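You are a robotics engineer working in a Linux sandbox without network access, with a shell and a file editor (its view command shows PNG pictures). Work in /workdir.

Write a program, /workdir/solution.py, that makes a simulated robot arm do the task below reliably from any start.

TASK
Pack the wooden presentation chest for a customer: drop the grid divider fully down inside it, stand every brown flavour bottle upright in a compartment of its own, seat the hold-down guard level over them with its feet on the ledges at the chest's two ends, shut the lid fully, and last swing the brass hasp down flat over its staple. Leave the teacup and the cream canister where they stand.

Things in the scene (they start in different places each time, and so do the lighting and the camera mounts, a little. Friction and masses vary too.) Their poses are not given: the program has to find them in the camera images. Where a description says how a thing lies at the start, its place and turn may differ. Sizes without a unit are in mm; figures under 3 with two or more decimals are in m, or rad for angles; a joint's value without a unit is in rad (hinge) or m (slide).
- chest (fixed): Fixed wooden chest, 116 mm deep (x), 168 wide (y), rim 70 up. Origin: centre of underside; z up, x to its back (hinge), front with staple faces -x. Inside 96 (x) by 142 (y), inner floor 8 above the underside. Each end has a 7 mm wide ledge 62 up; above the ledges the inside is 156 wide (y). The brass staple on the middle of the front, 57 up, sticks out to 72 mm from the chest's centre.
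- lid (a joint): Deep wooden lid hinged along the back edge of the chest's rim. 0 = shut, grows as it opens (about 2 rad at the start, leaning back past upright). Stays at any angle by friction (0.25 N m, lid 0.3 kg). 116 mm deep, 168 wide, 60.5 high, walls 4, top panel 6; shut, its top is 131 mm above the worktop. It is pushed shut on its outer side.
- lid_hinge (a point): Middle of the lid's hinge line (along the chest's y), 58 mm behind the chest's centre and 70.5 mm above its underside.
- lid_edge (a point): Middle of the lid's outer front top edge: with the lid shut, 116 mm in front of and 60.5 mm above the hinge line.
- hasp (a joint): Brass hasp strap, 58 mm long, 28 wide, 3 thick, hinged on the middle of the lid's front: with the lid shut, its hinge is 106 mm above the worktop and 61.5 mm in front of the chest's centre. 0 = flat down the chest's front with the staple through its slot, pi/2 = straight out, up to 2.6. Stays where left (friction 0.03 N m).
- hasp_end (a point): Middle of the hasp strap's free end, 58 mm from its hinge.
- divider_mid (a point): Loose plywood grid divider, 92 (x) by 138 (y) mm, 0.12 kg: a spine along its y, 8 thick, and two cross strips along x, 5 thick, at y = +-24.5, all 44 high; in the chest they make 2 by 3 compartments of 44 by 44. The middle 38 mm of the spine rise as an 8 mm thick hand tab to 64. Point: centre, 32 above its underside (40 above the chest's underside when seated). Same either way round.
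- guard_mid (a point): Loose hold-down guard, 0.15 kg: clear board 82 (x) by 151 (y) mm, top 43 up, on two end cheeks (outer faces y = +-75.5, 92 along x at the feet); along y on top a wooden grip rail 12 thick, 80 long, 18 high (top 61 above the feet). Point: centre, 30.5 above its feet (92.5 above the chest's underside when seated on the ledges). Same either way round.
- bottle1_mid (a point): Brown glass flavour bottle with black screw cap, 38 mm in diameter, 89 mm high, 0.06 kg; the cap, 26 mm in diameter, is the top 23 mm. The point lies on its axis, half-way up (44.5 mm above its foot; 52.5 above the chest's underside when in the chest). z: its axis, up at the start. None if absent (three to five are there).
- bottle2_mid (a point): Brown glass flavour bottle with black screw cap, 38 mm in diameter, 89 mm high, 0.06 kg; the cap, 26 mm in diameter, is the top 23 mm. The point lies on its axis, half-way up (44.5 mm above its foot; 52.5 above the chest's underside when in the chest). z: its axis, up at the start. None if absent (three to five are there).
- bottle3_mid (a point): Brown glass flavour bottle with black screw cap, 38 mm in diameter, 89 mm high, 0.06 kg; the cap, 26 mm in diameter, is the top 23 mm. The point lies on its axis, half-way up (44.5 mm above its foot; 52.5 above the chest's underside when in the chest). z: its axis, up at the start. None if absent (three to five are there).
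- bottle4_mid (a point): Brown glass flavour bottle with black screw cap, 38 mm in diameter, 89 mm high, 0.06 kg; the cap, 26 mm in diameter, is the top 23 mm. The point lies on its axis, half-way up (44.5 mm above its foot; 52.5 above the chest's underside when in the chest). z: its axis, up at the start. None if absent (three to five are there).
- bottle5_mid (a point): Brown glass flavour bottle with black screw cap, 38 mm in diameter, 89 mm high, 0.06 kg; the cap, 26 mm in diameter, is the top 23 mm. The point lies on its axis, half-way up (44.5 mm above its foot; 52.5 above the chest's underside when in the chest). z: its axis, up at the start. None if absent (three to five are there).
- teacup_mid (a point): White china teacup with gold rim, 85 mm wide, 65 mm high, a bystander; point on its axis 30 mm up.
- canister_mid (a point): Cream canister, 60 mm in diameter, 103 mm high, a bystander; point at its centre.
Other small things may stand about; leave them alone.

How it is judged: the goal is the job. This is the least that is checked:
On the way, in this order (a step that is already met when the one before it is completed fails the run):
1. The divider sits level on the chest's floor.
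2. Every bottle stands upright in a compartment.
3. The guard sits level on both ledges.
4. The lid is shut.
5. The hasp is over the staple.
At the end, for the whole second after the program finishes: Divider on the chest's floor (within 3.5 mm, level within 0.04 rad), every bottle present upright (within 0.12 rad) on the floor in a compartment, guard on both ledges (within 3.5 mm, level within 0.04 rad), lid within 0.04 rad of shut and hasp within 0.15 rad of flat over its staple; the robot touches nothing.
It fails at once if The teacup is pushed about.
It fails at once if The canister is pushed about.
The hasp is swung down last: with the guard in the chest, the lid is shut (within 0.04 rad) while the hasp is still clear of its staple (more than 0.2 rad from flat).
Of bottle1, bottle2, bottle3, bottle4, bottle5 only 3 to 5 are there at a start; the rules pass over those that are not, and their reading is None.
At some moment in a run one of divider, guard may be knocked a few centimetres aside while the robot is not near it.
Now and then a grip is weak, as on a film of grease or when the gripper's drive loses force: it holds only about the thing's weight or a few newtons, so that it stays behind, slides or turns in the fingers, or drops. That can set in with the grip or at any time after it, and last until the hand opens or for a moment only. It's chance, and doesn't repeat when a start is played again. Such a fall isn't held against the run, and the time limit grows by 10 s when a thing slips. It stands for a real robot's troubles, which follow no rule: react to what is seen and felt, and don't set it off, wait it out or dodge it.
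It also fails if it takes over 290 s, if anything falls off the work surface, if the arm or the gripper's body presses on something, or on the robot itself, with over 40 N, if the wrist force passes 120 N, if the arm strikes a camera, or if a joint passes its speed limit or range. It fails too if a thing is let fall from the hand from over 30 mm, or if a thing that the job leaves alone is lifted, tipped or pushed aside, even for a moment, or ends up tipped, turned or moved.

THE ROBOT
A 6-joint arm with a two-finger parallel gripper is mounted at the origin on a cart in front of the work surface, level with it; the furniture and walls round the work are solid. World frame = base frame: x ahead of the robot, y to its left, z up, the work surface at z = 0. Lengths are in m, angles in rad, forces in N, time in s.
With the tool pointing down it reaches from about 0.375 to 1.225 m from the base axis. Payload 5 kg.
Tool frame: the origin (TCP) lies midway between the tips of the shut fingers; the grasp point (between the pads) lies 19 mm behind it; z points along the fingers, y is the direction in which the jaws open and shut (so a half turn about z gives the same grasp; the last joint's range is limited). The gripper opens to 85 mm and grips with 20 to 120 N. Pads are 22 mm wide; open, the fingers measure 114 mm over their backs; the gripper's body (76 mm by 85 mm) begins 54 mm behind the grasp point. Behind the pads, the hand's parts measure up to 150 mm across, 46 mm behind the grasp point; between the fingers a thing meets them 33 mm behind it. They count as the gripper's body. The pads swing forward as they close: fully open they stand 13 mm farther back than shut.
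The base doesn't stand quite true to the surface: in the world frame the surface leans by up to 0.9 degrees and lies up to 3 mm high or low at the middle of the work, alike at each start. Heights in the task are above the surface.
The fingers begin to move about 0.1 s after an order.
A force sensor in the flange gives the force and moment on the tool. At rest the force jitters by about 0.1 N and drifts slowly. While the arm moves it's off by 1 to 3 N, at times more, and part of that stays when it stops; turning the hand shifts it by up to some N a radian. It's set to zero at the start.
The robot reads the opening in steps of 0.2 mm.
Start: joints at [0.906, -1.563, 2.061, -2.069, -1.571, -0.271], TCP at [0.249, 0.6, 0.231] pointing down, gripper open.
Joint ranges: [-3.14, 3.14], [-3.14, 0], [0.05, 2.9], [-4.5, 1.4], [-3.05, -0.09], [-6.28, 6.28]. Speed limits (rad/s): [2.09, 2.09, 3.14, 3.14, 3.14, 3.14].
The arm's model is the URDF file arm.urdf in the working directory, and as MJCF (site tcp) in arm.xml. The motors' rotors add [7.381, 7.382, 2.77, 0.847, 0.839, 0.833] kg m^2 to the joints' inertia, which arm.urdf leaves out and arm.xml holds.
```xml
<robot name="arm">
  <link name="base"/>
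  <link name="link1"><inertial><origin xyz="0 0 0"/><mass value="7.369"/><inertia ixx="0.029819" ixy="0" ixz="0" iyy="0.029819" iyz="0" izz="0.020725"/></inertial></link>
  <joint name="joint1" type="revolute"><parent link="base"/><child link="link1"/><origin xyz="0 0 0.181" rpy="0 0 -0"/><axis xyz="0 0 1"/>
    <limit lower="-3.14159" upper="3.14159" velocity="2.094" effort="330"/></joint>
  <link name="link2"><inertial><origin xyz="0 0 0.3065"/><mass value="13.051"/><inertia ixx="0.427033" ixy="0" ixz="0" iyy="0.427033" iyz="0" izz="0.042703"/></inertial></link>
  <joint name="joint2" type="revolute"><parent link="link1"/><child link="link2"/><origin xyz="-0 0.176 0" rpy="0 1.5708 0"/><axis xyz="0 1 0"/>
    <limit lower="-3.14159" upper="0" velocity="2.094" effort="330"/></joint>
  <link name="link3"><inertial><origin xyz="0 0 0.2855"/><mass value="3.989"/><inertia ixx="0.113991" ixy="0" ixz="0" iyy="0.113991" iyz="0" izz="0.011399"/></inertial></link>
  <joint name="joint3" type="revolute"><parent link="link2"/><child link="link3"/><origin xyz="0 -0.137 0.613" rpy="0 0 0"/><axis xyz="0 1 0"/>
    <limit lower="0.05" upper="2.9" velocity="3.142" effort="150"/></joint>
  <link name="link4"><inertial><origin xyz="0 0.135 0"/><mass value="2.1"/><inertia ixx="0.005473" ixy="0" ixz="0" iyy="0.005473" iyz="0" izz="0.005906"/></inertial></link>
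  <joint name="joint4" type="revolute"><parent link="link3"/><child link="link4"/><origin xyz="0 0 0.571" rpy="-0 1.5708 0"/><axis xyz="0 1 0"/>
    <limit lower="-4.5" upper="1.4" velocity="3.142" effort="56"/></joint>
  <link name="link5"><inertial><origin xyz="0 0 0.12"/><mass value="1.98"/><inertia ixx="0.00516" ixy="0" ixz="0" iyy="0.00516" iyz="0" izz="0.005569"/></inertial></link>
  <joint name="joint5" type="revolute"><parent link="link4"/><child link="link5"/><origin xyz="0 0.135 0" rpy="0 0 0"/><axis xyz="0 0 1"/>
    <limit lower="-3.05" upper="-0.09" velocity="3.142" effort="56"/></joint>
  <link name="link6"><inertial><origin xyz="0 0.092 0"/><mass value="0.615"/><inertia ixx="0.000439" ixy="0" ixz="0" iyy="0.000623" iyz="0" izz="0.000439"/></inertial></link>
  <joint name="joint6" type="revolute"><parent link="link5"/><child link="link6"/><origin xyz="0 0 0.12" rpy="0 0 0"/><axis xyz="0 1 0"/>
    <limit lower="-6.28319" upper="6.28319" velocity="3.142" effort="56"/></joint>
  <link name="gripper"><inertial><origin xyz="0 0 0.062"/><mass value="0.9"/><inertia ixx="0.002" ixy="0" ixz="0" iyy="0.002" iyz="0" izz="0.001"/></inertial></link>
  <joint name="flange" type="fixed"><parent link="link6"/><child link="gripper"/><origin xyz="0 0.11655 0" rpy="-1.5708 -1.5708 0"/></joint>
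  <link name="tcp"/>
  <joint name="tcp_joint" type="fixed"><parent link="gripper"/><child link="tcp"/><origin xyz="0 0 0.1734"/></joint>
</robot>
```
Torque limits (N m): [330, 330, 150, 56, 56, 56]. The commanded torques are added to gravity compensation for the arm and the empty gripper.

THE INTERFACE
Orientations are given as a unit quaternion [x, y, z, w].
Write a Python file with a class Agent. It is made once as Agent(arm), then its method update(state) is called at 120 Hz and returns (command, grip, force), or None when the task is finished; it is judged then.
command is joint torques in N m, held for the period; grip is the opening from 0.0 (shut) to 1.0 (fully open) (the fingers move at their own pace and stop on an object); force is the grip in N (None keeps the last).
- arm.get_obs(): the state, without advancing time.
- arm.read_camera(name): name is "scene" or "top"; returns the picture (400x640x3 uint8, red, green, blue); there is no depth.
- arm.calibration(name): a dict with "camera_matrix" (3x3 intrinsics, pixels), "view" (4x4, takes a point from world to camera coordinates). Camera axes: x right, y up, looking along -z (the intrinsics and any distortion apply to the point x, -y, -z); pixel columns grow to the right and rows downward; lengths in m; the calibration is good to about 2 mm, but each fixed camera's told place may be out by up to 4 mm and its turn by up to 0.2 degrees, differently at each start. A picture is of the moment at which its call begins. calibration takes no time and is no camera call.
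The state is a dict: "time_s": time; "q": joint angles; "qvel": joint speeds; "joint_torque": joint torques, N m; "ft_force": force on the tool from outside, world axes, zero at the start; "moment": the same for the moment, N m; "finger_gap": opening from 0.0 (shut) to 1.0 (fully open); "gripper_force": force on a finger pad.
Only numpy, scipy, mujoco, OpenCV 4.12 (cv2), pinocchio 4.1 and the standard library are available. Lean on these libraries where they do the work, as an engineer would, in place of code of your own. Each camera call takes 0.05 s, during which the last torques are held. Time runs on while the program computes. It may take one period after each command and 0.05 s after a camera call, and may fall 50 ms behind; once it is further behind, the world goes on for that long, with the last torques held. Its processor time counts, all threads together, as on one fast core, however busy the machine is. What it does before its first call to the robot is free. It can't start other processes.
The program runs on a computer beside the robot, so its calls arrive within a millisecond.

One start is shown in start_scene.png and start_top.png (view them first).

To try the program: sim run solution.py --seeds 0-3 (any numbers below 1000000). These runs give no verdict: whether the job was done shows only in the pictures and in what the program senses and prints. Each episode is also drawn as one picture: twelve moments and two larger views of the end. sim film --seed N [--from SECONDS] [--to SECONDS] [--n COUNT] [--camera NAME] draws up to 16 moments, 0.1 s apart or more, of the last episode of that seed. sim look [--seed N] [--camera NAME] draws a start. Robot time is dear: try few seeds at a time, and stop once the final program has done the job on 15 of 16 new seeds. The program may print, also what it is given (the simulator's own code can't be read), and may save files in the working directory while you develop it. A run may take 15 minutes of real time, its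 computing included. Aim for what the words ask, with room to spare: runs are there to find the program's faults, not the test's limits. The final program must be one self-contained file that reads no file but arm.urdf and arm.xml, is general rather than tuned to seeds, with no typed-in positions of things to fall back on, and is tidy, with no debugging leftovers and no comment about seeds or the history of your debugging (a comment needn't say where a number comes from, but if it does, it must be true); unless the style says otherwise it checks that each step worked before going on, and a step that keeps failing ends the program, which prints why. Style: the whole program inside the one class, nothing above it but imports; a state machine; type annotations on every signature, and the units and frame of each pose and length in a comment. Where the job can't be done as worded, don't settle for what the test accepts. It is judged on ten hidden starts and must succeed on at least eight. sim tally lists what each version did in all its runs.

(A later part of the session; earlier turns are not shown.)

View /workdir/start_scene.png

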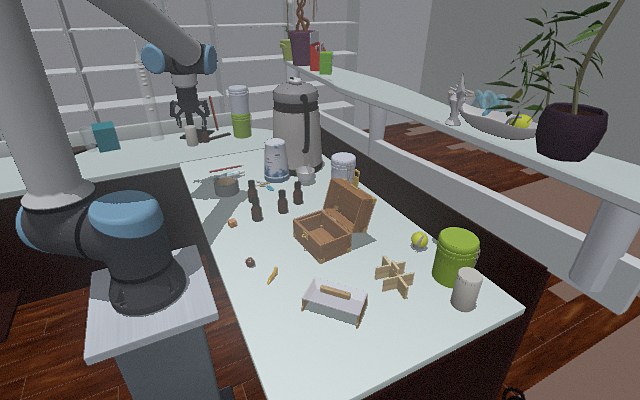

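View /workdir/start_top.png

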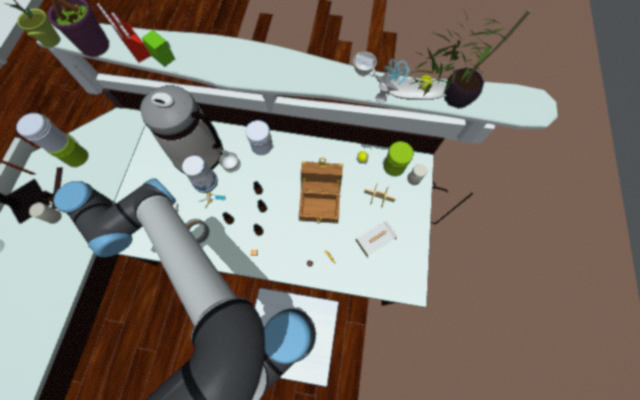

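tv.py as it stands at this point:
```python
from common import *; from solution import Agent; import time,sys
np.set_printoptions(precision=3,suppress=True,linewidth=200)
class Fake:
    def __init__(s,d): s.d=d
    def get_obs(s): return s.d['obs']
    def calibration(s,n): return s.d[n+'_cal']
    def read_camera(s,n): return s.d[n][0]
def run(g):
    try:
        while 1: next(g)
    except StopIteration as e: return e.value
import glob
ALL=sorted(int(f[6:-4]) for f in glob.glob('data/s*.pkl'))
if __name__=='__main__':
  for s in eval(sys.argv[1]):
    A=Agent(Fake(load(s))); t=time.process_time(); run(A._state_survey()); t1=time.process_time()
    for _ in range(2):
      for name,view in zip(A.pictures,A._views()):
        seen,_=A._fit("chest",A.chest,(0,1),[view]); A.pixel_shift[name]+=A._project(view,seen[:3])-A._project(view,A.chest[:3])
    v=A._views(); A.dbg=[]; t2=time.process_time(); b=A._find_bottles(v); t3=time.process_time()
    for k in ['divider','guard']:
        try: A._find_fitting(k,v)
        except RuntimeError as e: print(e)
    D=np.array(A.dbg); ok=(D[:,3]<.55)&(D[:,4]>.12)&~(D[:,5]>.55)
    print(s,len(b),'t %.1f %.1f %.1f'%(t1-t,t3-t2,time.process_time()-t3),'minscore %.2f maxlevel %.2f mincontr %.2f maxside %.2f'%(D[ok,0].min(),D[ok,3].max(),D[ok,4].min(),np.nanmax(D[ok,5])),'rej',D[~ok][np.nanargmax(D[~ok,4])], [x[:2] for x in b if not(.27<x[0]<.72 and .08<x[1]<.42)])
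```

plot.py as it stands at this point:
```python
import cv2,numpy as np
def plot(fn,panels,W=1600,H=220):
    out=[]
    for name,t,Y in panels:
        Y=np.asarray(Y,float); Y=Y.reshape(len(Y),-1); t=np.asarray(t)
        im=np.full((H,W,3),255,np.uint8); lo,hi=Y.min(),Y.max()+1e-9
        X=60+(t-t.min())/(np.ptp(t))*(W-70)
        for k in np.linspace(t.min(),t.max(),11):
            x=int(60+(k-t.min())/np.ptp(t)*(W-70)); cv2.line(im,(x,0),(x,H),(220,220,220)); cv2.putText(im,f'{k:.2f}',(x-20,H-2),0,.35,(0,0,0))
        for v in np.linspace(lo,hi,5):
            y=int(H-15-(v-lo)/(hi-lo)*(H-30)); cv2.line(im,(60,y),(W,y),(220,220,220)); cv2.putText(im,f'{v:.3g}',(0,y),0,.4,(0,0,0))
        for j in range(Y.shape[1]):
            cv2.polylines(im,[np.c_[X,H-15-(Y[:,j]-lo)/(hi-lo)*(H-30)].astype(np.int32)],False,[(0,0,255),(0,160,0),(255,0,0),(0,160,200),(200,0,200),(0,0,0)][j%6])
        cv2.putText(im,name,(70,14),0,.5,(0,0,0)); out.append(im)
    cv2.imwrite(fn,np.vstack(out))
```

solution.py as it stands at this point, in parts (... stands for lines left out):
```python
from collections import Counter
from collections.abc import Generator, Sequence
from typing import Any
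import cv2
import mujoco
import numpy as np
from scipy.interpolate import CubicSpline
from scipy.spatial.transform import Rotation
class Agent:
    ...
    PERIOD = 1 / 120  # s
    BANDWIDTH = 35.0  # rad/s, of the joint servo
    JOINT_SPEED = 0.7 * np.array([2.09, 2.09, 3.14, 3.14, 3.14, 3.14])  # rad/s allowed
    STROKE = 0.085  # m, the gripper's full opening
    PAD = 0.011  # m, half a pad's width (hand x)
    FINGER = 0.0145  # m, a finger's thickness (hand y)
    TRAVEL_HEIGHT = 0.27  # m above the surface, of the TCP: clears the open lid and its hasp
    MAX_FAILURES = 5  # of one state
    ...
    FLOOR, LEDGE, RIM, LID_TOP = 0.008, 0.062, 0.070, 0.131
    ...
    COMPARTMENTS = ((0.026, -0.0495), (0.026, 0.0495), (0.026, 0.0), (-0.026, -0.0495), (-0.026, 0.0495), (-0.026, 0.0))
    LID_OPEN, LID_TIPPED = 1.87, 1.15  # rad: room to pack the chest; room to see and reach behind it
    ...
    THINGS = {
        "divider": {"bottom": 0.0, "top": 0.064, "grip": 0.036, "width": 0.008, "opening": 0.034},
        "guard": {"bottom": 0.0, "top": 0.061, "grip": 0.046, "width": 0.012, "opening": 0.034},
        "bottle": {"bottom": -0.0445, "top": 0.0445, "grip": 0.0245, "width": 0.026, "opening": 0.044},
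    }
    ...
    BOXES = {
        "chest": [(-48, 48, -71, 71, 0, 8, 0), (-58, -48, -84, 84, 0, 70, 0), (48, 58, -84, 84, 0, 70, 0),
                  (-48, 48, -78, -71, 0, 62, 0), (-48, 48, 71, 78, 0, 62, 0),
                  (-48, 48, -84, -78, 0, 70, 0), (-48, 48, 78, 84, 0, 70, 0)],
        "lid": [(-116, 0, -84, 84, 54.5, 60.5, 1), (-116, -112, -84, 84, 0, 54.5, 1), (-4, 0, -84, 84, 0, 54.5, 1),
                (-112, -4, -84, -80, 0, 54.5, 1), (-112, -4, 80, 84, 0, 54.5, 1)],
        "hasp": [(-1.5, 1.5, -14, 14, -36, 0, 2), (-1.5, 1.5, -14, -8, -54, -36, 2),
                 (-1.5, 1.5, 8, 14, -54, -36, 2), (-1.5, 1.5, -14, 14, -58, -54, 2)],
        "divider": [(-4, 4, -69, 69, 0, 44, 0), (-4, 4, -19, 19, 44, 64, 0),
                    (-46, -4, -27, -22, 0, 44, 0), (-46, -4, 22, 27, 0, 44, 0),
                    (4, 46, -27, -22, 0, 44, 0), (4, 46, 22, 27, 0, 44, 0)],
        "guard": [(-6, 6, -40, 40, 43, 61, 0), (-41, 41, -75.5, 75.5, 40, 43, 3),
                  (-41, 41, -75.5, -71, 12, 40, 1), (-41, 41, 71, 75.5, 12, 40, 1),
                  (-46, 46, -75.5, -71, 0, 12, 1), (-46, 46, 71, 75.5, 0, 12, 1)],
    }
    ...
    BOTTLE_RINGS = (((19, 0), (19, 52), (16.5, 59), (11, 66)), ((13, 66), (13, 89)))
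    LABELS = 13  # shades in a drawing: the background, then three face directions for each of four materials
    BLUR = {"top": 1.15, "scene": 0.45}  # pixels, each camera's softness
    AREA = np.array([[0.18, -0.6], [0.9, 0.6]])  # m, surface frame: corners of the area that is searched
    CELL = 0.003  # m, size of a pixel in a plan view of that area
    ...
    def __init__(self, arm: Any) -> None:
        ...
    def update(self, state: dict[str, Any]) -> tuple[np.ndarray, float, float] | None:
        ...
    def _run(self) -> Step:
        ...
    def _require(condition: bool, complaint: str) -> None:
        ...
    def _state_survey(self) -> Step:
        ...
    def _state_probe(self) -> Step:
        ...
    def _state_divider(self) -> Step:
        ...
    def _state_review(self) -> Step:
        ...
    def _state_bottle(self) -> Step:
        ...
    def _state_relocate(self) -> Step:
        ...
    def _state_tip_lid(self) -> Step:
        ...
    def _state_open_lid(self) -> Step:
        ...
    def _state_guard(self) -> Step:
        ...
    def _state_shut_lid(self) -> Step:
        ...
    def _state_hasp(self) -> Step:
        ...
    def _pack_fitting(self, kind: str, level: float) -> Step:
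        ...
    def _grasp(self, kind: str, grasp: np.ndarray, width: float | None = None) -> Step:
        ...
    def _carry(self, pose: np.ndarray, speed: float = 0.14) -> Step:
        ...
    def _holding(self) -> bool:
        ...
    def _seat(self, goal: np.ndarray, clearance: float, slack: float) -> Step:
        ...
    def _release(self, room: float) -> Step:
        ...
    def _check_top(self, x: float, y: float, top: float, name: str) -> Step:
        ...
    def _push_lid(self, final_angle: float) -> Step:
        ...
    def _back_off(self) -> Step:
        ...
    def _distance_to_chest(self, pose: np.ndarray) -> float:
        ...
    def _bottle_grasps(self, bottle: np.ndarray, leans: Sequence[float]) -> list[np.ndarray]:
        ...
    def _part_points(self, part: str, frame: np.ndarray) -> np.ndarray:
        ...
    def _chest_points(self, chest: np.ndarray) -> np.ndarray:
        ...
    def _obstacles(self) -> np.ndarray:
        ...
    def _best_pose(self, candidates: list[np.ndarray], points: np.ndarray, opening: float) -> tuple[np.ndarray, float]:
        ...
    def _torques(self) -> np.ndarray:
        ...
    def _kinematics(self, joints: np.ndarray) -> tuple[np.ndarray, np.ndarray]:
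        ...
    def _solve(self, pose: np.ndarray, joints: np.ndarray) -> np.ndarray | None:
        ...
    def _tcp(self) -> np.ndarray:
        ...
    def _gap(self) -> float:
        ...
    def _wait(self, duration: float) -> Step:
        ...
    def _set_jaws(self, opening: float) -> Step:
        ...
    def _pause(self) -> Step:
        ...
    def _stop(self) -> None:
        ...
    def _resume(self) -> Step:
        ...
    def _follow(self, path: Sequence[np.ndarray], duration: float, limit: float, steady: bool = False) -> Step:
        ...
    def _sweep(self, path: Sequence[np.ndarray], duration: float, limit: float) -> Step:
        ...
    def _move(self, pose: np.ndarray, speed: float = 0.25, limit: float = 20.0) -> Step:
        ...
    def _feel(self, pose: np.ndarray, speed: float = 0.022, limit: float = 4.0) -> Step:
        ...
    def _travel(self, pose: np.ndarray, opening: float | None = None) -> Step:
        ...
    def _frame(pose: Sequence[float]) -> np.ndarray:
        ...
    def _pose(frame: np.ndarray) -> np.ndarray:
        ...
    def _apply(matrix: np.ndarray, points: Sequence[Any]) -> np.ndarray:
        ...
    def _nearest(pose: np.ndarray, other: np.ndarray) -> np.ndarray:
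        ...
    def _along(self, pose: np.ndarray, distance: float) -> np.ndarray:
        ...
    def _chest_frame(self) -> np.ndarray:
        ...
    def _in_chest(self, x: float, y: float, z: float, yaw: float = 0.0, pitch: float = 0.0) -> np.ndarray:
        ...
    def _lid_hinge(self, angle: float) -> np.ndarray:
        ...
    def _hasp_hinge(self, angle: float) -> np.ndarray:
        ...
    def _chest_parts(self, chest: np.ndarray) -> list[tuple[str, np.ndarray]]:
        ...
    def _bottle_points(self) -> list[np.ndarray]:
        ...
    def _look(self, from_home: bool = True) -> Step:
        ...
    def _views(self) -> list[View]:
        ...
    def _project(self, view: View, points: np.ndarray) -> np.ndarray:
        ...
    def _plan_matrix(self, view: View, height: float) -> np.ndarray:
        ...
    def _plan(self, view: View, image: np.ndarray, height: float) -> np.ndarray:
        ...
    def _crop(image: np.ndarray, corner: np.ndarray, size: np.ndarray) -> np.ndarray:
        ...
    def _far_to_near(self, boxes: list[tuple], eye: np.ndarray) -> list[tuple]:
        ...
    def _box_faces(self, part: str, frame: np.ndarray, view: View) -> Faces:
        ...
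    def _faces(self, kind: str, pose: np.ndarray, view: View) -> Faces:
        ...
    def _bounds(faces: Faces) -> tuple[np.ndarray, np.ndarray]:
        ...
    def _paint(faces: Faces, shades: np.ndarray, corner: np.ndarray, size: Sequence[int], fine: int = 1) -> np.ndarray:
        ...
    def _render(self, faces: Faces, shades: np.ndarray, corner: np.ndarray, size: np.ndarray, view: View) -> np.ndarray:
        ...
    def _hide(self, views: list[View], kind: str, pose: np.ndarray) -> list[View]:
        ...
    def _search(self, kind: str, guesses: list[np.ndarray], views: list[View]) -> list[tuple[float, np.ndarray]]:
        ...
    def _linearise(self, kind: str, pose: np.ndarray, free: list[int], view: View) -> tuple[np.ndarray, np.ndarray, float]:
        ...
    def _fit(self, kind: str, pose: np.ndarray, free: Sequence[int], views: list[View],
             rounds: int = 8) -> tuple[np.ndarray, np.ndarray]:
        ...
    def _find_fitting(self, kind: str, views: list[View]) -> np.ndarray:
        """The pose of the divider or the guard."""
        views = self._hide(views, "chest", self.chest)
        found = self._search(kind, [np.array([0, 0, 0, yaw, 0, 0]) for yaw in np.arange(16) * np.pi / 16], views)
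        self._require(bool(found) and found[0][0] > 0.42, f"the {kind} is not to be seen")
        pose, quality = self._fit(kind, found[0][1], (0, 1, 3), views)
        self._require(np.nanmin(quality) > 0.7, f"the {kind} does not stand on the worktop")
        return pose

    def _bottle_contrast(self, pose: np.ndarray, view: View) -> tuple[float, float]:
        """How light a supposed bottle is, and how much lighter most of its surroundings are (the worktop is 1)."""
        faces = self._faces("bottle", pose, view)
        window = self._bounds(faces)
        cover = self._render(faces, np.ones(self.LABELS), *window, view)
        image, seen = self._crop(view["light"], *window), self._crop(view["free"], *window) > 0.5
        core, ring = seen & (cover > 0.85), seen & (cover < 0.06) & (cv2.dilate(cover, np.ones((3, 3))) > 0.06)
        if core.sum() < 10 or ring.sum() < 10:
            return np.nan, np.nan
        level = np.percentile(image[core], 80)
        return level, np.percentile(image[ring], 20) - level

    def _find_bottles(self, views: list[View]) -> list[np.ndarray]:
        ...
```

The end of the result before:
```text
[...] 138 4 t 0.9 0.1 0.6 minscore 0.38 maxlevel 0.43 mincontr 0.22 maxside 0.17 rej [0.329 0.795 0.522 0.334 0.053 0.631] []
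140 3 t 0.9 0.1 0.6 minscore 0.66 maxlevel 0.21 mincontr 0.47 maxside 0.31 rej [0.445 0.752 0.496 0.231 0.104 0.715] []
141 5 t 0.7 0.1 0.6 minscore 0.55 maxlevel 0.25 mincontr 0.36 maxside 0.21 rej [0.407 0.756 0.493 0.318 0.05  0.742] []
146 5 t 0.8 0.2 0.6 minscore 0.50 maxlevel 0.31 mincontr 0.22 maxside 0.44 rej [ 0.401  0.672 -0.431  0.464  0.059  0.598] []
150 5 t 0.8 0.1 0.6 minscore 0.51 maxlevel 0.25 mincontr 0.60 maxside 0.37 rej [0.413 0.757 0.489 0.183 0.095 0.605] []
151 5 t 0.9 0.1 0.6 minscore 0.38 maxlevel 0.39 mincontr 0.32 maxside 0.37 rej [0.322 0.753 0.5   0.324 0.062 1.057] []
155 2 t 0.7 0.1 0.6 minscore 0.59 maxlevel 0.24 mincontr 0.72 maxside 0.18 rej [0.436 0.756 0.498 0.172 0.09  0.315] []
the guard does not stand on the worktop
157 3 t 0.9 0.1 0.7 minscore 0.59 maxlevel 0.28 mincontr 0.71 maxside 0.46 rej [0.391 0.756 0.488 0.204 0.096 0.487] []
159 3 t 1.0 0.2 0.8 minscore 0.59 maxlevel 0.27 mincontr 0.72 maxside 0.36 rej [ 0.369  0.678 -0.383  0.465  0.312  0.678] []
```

```bash
cd /workdir; cat > tb.py <<'E'
from tv import *
def feats(A,pose,view):
    faces=A._faces('bottle',pose,view); w=A._bounds(faces); cover=A._render(faces,np.ones(13),*w,view)
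    im,seen=A._crop(view['light'],*w),A._crop(view['free'],*w)>.5
    core,ring=seen&(cover>.85),seen&(cover<.06)&(cv2.dilate(cover,np.ones((3,3)))>.06)
    if core.sum()<10 or ring.sum()<10: return [np.nan]*4
    l=np.median(im[core]); r=np.median(im[ring])
    return [l,np.percentile(im[ring],20)-np.percentile(im[core],80),r-l,np.corrcoef(im[core|ring|((cover>.06)&seen)],-cover[core|ring|((cover>.06)&seen)])[0,1]]
R=[];Q=[]
for s in ALL:
    A=Agent(Fake(load(s))); run(A._state_survey())
    for _ in range(2):
      for name,view in zip(A.pictures,A._views()):
        seen,_=A._fit("chest",A.chest,(0,1),[view]); A.pixel_shift[name]+=A._project(view,seen[:3])-A._project(view,A.chest[:3])
    v=A._hide(A._views(),'chest',A.chest)
    for sc,g in A._search("bottle",[np.array([0,0,.0445,0,0,0])],v[:1])[:20]:
        p,q=A._fit('bottle',g,(0,1),v,4)
        R.append([s,sc,p[0],p[1]]+feats(A,p,v[0])+feats(A,p,v[1]))
    for k in ['divider','guard']:
        f=A._search(k,[np.array([0,0,0,y,0,0]) for y in np.arange(16)*np.pi/16],v); p,q=A._fit(k,f[0][1],(0,1,3),v)
        if q.min()<.85 or f[0][0]<.6 or f[1][0]>.5: print(s,k,f[0][0],f[1][0],q,p[:4])
R=np.array(R); np.save('data/R.npy',R)
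T=(R[:,2]>.27)&(R[:,2]<.72)&(R[:,3]>.08)&(R[:,3]<.42)&(R[:,4]<.5)&(R[:,5]>.1)
print(T.sum()); print('true low top corr');print(R[T][np.argsort(R[T,7])[:8]]); print('true low scene corr');print(R[T][np.argsort(R[T,11])[:8]])
F=R[~T&(R[:,4]<.55)]; print('false');print(F[np.argsort(-F[:,7])[:14]])
E
OMP_NUM_THREADS=1 python3 tb.py
```

```text
1 divider 0.7181597948074341 0.4440876841545105 [0.771 0.916] [ 0.361 -0.405  0.     0.303]
3 guard 0.5992515087127686 0.3758765161037445 [0.898 0.829] [ 0.455 -0.413  0.     1.117]
7 divider 0.7399312257766724 0.4697895050048828 [0.837 0.929] [ 0.598 -0.389  0.     2.663]
7 guard 0.5885584354400635 0.4723758399486542 [0.957 0.753] [ 0.437 -0.209  0.     0.909]
11 guard 0.6654113531112671 0.3691493272781372 [0.925 0.841] [ 0.541 -0.334  0.     1.292]
12 guard 0.6361535787582397 0.37243425846099854 [0.933 0.829] [ 0.504 -0.258  0.     0.399]
15 guard 0.5536361932754517 0.4032711982727051 [0.942 0.773] [ 0.391 -0.344  0.     1.505]
16 guard 0.6168946623802185 0.38106828927993774 [0.923 0.848] [ 0.378 -0.209  0.     1.006]
18 guard 0.5794884562492371 0.3770327866077423 [0.927 0.811] [ 0.481 -0.33   0.     1.224]
19 divider 0.7102770805358887 0.44197550415992737 [0.706 0.901] [ 0.478 -0.399  0.     0.41 ]
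19 guard 0.6664438247680664 0.3617785573005676 [0.9   0.828] [ 0.525 -0.195  0.     1.588]
21 guard 0.6485766768455505 0.3609439432621002 [0.919 0.825] [ 0.388 -0.358  0.     1.285]
22 divider 0.541145920753479 0.4778921604156494 [0.914 0.933] [ 0.434 -0.267  0.     3.004]
22 guard 0.659342885017395 0.40289878845214844 [0.944 0.823] [ 0.611 -0.273  0.     1.654]
23 guard 0.6656414866447449 0.44301244616508484 [0.922 0.829] [ 0.348 -0.314  0.     1.212]
115 guard 0.5996332168579102 0.39665529131889343 [0.862 0.9  ] [ 0.443 -0.384  0.     2.029]
128 guard 0.6623420715332031 0.3855246901512146 [0.902 0.786] [ 0.515 -0.395  0.     1.226]
133 guard 0.7303071618080139 0.3925161361694336 [0.931 0.843] [ 0.567 -0.201  0.     1.058]
141 guard 0.6824305057525635 0.42517930269241333 [0.912 0.824] [ 0.294 -0.364  0.     1.398]
157 divider 0.7392845749855042 0.4729839861392975 [0.804 0.939] [ 0.413 -0.247  0.     0.558]
157 guard 0.608240008354187 0.3895305097103119 [0.67  0.831] [ 0.59  -0.408  0.     0.992]
179
true low top corr
[[146.      0.499   0.375   0.205   0.252   0.204   0.708   0.794   0.352   0.112   0.611   0.646]
 [146.      0.51    0.5     0.244   0.243   0.219   0.642   0.807   0.296   0.361   0.694   0.818]
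 [111.      0.594   0.525   0.263   0.154   0.45    0.808   0.809   0.127   0.027   0.731   0.655]
 [138.      0.467   0.36    0.337   0.315   0.208   0.672   0.81    0.112   0.333   0.874   0.783]
 [111.      0.654   0.582   0.293   0.154   0.457   0.637   0.825   0.157   0.34    0.561   0.685]
 [146.      0.574   0.33    0.287   0.257   0.255   0.686   0.825   0.352   0.194   0.613   0.725]
 [121.      0.61    0.406   0.321   0.263   0.329   0.362   0.836   0.117   0.458   0.537   0.841]
 [121.      0.578   0.342   0.292   0.267   0.328   0.358   0.841   0.126   0.428   0.509   0.753]]
true low scene corr
[[ 19.      0.502   0.587   0.362   0.294   0.53    0.689   0.875   0.1    -0.082   0.5     0.535]
 [ 18.      0.596   0.525   0.21    0.115   0.757   0.881   0.958   0.216  -0.038   0.216   0.536]
 [  2.      0.621   0.585   0.231   0.104   0.446   0.896   0.882   0.11   -0.078   0.429   0.54 ]
 [  4.      0.67    0.58    0.359   0.121   0.616   0.874   0.933   0.269   0.14    0.454   0.551]
 [121.      0.538   0.508   0.339   0.272   0.663   0.728   0.95    0.11    0.041   0.376   0.561]
 [106.      0.707   0.559   0.335   0.092   0.416   0.55    0.88    0.12   -0.014   0.544   0.571]
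 [150.      0.607   0.469   0.316   0.115   0.756   0.885   0.965   0.307   0.046   0.686   0.583]
 [108.      0.654   0.529   0.267   0.102   0.753   0.898   0.955   0.086  -0.015   0.458   0.585]]
false
[[  1.      0.405   0.655  -0.36    0.403   0.239   0.517   0.734   0.599  -0.434   0.016   0.117]
 [ 20.      0.289   0.638  -0.255   0.504   0.168   0.412   0.729   0.976  -0.197  -0.005  -0.055]
 [ 20.      0.603   0.754   0.495   0.14    0.145   0.515   0.719   0.751  -0.267   0.033  -0.018]
 [111.      0.432   0.754   0.491   0.098   0.146   0.342   0.673   0.569  -0.053   0.01    0.17 ]
 [ 17.      0.348   0.643  -0.398   0.439   0.143   0.462   0.668   0.567  -0.028   0.058   0.43 ]
 [  7.      0.343   0.753   0.313   0.353   0.054   0.574   0.645   0.444  -0.246   0.067   0.306]
 [106.      0.403   0.763   0.494   0.102   0.092   0.281   0.644   0.493  -0.092   0.118   0.295]
 [146.      0.401   0.673  -0.434   0.385   0.044   0.42    0.639   0.523  -0.06    0.049   0.275]
 [ 14.      0.495   0.737   0.487   0.149   0.127   0.299   0.633   0.509  -0.329   0.061   0.065]
 [ 16.      0.416   0.658  -0.362   0.404   0.207   0.494   0.633   0.484  -0.014   0.233   0.489]
 [ 22.      0.406   0.756   0.495   0.071   0.081   0.247   0.609   0.512  -0.159   0.014   0.073]
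 [111.      0.385   0.787   0.514   0.111   0.026   0.338   0.606   0.548  -0.107   0.03    0.146]
 [ 21.      0.359   0.665  -0.35    0.371   0.086   0.517   0.604   0.486  -0.105   0.128   0.351]
 [140.      0.445   0.75    0.495   0.106   0.09    0.251   0.604   0.675  -0.094   0.03    0.11 ]]
```

```bash
cd /workdir; python3 - <<'E'
s=open('solution.py').read()
i=s.index('    def _bottle_contrast')
s=s[:i]+'''    def _bottle_likeness(self, pose: np.ndarray, views: list[View]) -> float:
        """How well a dark patch of a bottle's outline correlates with the pictures."""
        likeness = []
        for view in views:
            faces = self._faces("bottle", pose, view)
            window = self._bounds(faces)
            cover = self._render(faces, np.ones(self.LABELS), *window, view)
            image, seen = self._crop(view["light"], *window), self._crop(view["free"], *window) > 0.5
            core, near = seen & (cover > 0.85), seen & (cv2.dilate(cover, np.ones((3, 3))) > 0.06)
            if core.sum() < 10:
                likeness.append(0.55)  # hidden: says nothing either way
            else:
                likeness.append(np.corrcoef(image[near], -cover[near])[0, 1] * (np.median(image[core]) < 0.55))
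        return float(np.dot(likeness, (0.7, 0.3)))

    def _find_bottles(self, views: list[View]) -> list[np.ndarray]:
        """The poses of the bottles outside the chest."""
        views = self._hide(views, "chest", self.chest)
        bottles = []
        for _, guess in self._search("bottle", [np.array([0, 0, 0.0445, 0, 0, 0])], views[:1])[:20]:
            pose, _ = self._fit("bottle", guess, (0, 1), views, 4)
            if self._bottle_likeness(pose, views) > 0.69:
                bottles.append(pose)
        refined = []
        for pose in bottles:
            clear = views
            for other in bottles:
                clear = clear if other is pose else self._hide(clear, "bottle", other)
            refined.append(self._fit("bottle", pose, (0, 1), clear)[0])
        return refined
'''
s=s.replace('np.nanmin(quality) > 0.7','np.nanmin(quality) > 0.55')
open('solution.py','w').write(s)
E
cat > dbgtail.py <<'E'


import pickle, os
np.set_printoptions(precision=4,suppress=True,linewidth=200)
Base=Agent
class Agent(Base):
    def __init__(s,arm):
        s.log=[]; s.shots=[]; s.tag='%.0f'%(arm.calibration('top')['view'][0,3]*-1e6); s.st=''
        for n in [n for n in dir(Base) if n.startswith('_state_')]:
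            def w(n=n):
                s.st=n[7:]; print('[%.1f] %s'%(s.sensed['time_s'],n[7:]),end=' '); return (yield from getattr(Base,n)(s))
            setattr(s,n,w)
        super().__init__(arm)
    def update(s,st):
        r=super().update(st)
        s.log.append(np.r_[st['time_s'],s.hand,s.force,st['moment'],st['finger_gap']*85,st['gripper_force'],st['q']])
        if r is None or len(s.log)%2400==0: pickle.dump((np.array(s.log),s.shots),open(f'data/run_{s.tag}.pkl','wb'))
        if r is None: print('tag',s.tag)
        return r
    def _look(s,*a,**k):
        v=yield from super()._look(*a,**k)
        s.shots.append(dict(t=s.sensed['time_s'],st=s.st,pictures=s.pictures,surface=s.surface,shift={k:v.copy() for k,v in s.pixel_shift.items()},chest=s.chest.copy(),q=s.sensed['q'],filled=list(s.filled),cal={n:s.arm.calibration(n) for n in s.pictures}))
        return v
    def _feel(s,*a,**k):
        r=yield from super()._feel(*a,**k)
        if VERB or s.st!='probe': print('(%d %s)'%(r,' '.join('%.1f'%v for v in s._apply(np.linalg.inv(s._chest_frame()),s._tcp())*1e3)),end=' ')
        return r
    def _find_bottles(s,v):
        b=super()._find_bottles(v); print('\n   chest',s.chest,'bottles',[tuple(float(round(x,3)) for x in p[[0,1,4]]) for p in b]); return b
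    def _state_divider_info(s): pass
    def _pack_fitting(s,k,l):
        if k=='divider' and VERB: print('\n   surface',s._pose(s.surface),s.pixel_shift,s.chest)
        return (yield from super()._pack_fitting(k,l))
del Agent._state_divider_info
VERB=1
E
cat > mk.sh <<'E'
cat solution.py dbgtail.py $1 > dbg.py
E
sh mk.sh; time sim run dbg.py --seeds 0
```

```text
seed 0: ran (130.33 s, 3.17 s of it while the program computed)
  peaks (forces smoothed over 0.04 s; joint_speed as a share of its limit): {'wrist_N': 15.87, 'joint_speed': 0.69}
  printed:
    [0.0] survey [0.2] probe (1 -53.0 62.0 66.7) (1 -52.9 -62.0 65.7) (1 30.1 -80.1 65.7) (1 30.1 80.0 67.1) (1 0.0 60.7 50.3) (1 -37.5 42.0 50.3) (1 -36.5 -42.0 50.4) (1 -0.0 -57.8 50.3) [17.6] divider 
       surface [ 0.0005  0.0019 -0.0014 -0.     -0.0044  0.0079] {'top': array([ 0.5675, -0.2978]), 'scene': array([ 0.0716, -0.7684])} [ 0.5295 -0.0296  0.     -0.2127  1.9351  1.9136]
    (1 0.0 0.0 44.0) (1 0.1 -0.0 72.0) [35.0] review 
       chest [ 0.5295 -0.0296  0.     -0.2127  1.9358  1.9129] bottles [(0.409, 0.19, 0.0), (0.612, 0.226, 0.0), (0.404, 0.393, 0.0), (0.497, 0.288, 0.0)]
    [37.8] bottle (1 25.9 -49.5 77.2) [49.7] bottle (1 26.0 49.5 77.2) [61.1] bottle (1 26.1 -0.0 77.2) [72.8] bottle (1 -25.9 -49.5 77.2) [85.9] tip_lid [91.9] review 
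       chest [ 0.5295 -0.0296  0.     -0.2127  1.1992  1.8875] bottles []
    [94.4] open_lid [99.7] review 
       chest [ 0.5295 -0.0296  0.     -0.2127  1.8566  1.9275] bottles []
    [102.3] guard (1 0.0 -0.0 108.2) (1 -0.0 0.0 123.1) [114.5] shut_lid 117.5 s, shut_lid: the hand met resistance
    [118.1] shut_lid 120.2 s, shut_lid: the hand met resistance
    [120.8] shut_lid 122.9 s, shut_lid: the hand met resistance
    [123.5] shut_lid 125.7 s, shut_lid: the hand met resistance
    [126.3] shut_lid 128.4 s, shut_lid: the hand met resistance
    Giving up: 'shut_lid' failed 5 times, last because the hand met resistance.
    tag 70189
seed 0 drawn, picture: /workdir/pics/film_48_0.png
1 run

real	1m15.802s
user	0m0.018s
sys	0m0.007s
```

```bash
cd /workdir; cat > pl.py <<'E'
from plot import *; import pickle,sys
L,S=pickle.load(open(f'data/run_{sys.argv[1]}.pkl','rb')); L=L[(L[:,0]>float(sys.argv[2]))&(L[:,0]<float(sys.argv[3]))]; t=L[:,0]
plot('pics/a.png',[('xyz',t,L[:,1:4]),('F',t,L[:,7:10]),('M',t,L[:,10:13]),('gap,force',t,L[:,13:15])],H=180,W=1400)
E
python3 pl.py 70189 114 121; sim film --seed 0 --from 116 --to 118 --n 6
```

View /workdir/pics/film_48_0.png

View /workdir/pics/a.png

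```text
picture: /workdir/pics/part_0_0.png
```

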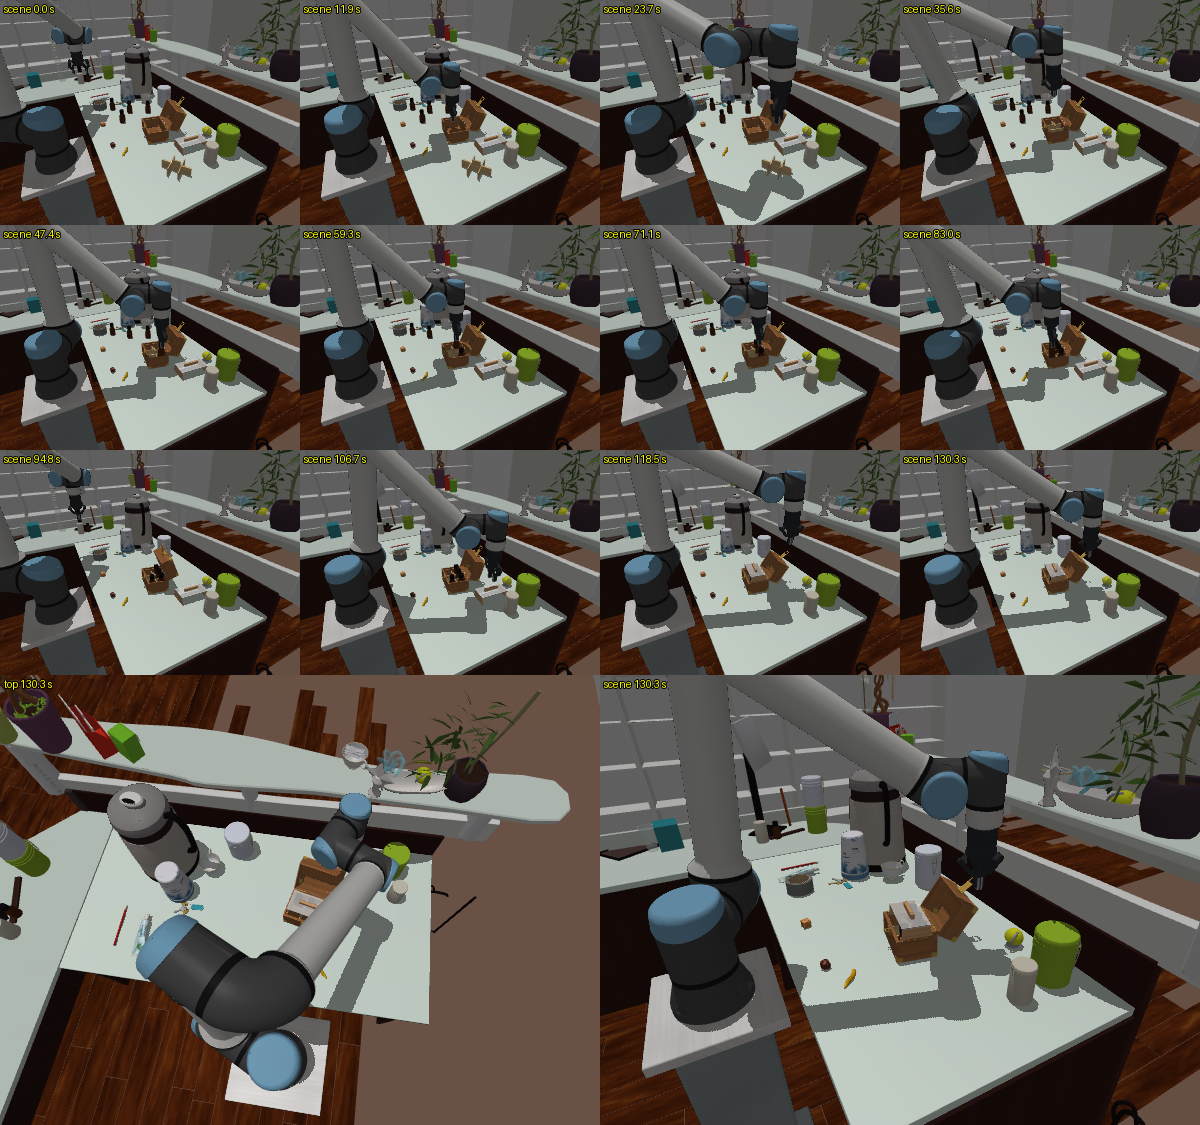

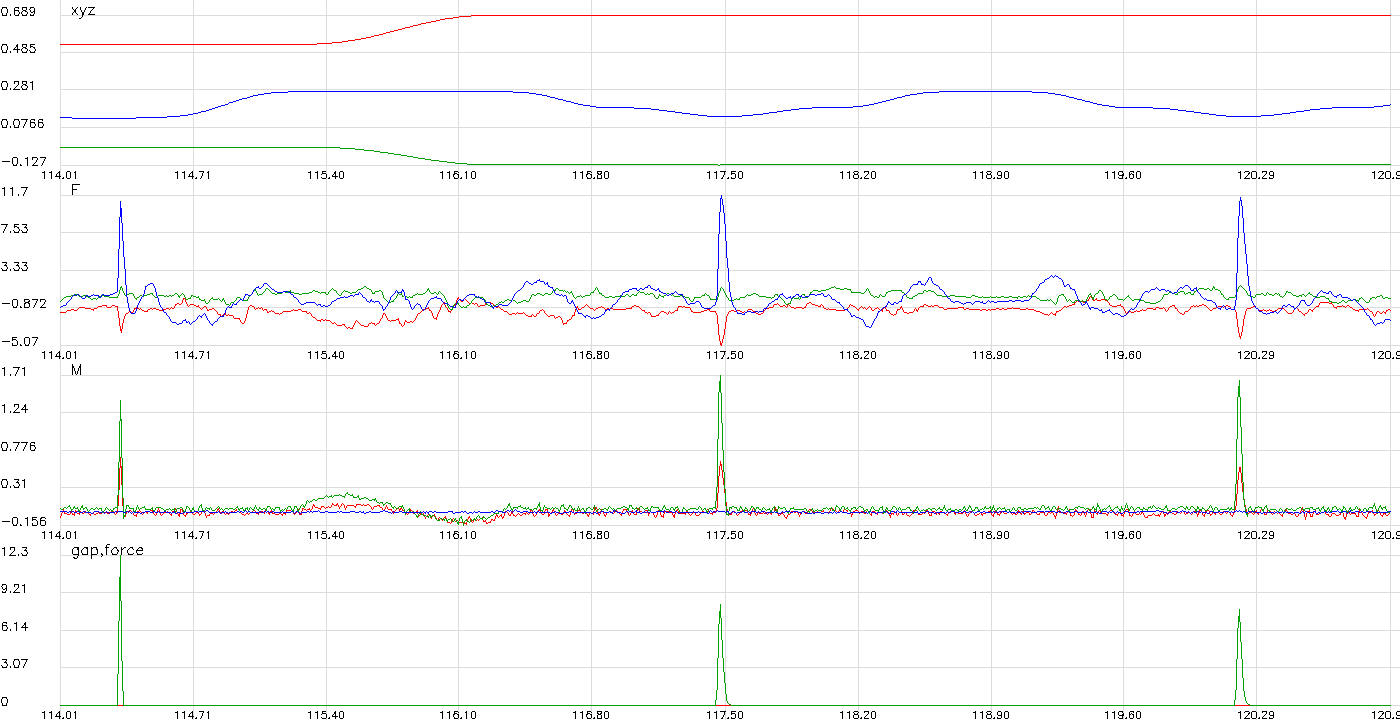

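```bash
cd /workdir; python3 pl.py 70189 102 115; sim film --seed 0 --from 104 --to 112 --n 12
```

View /workdir/pics/a.png

```bash
cd /workdir; ls -t pics | head -3
```

```text
picture: /workdir/pics/part_1_0.png
```

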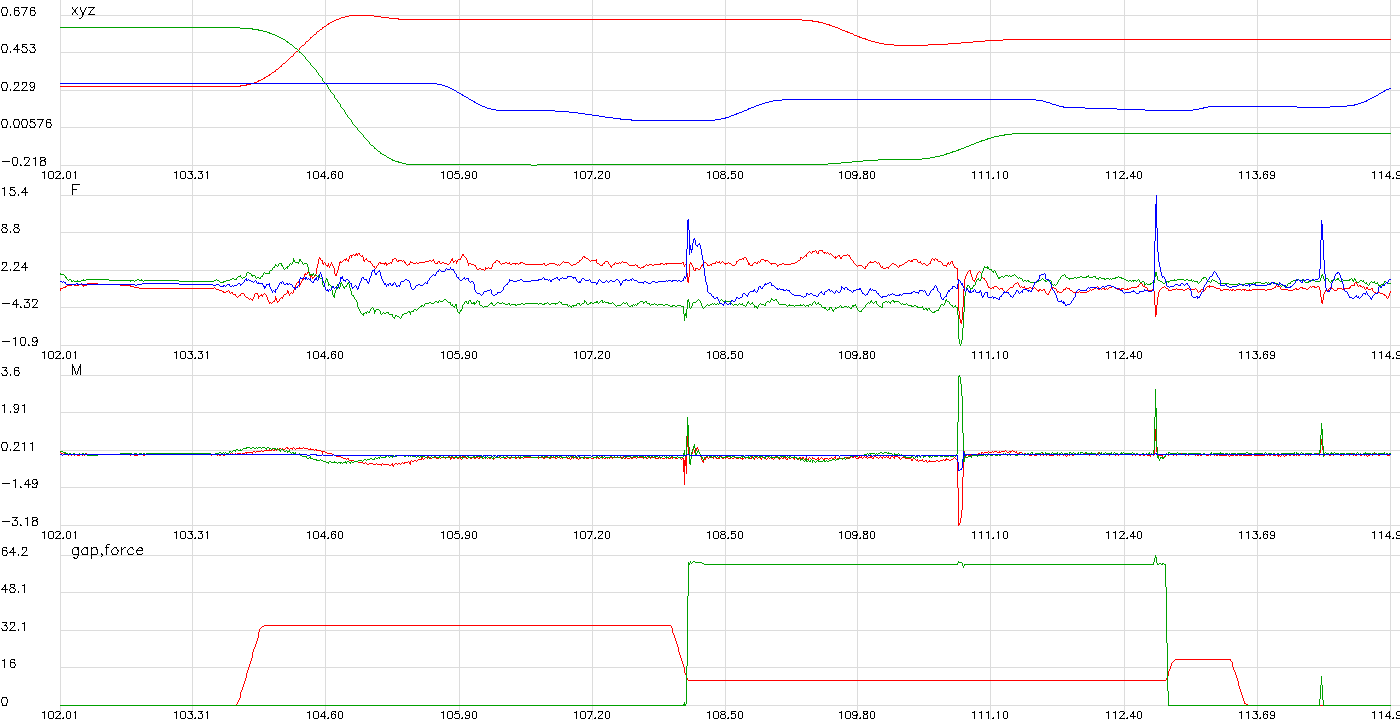

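```text
part_1_0.png
a.png
part_0_0.png
```

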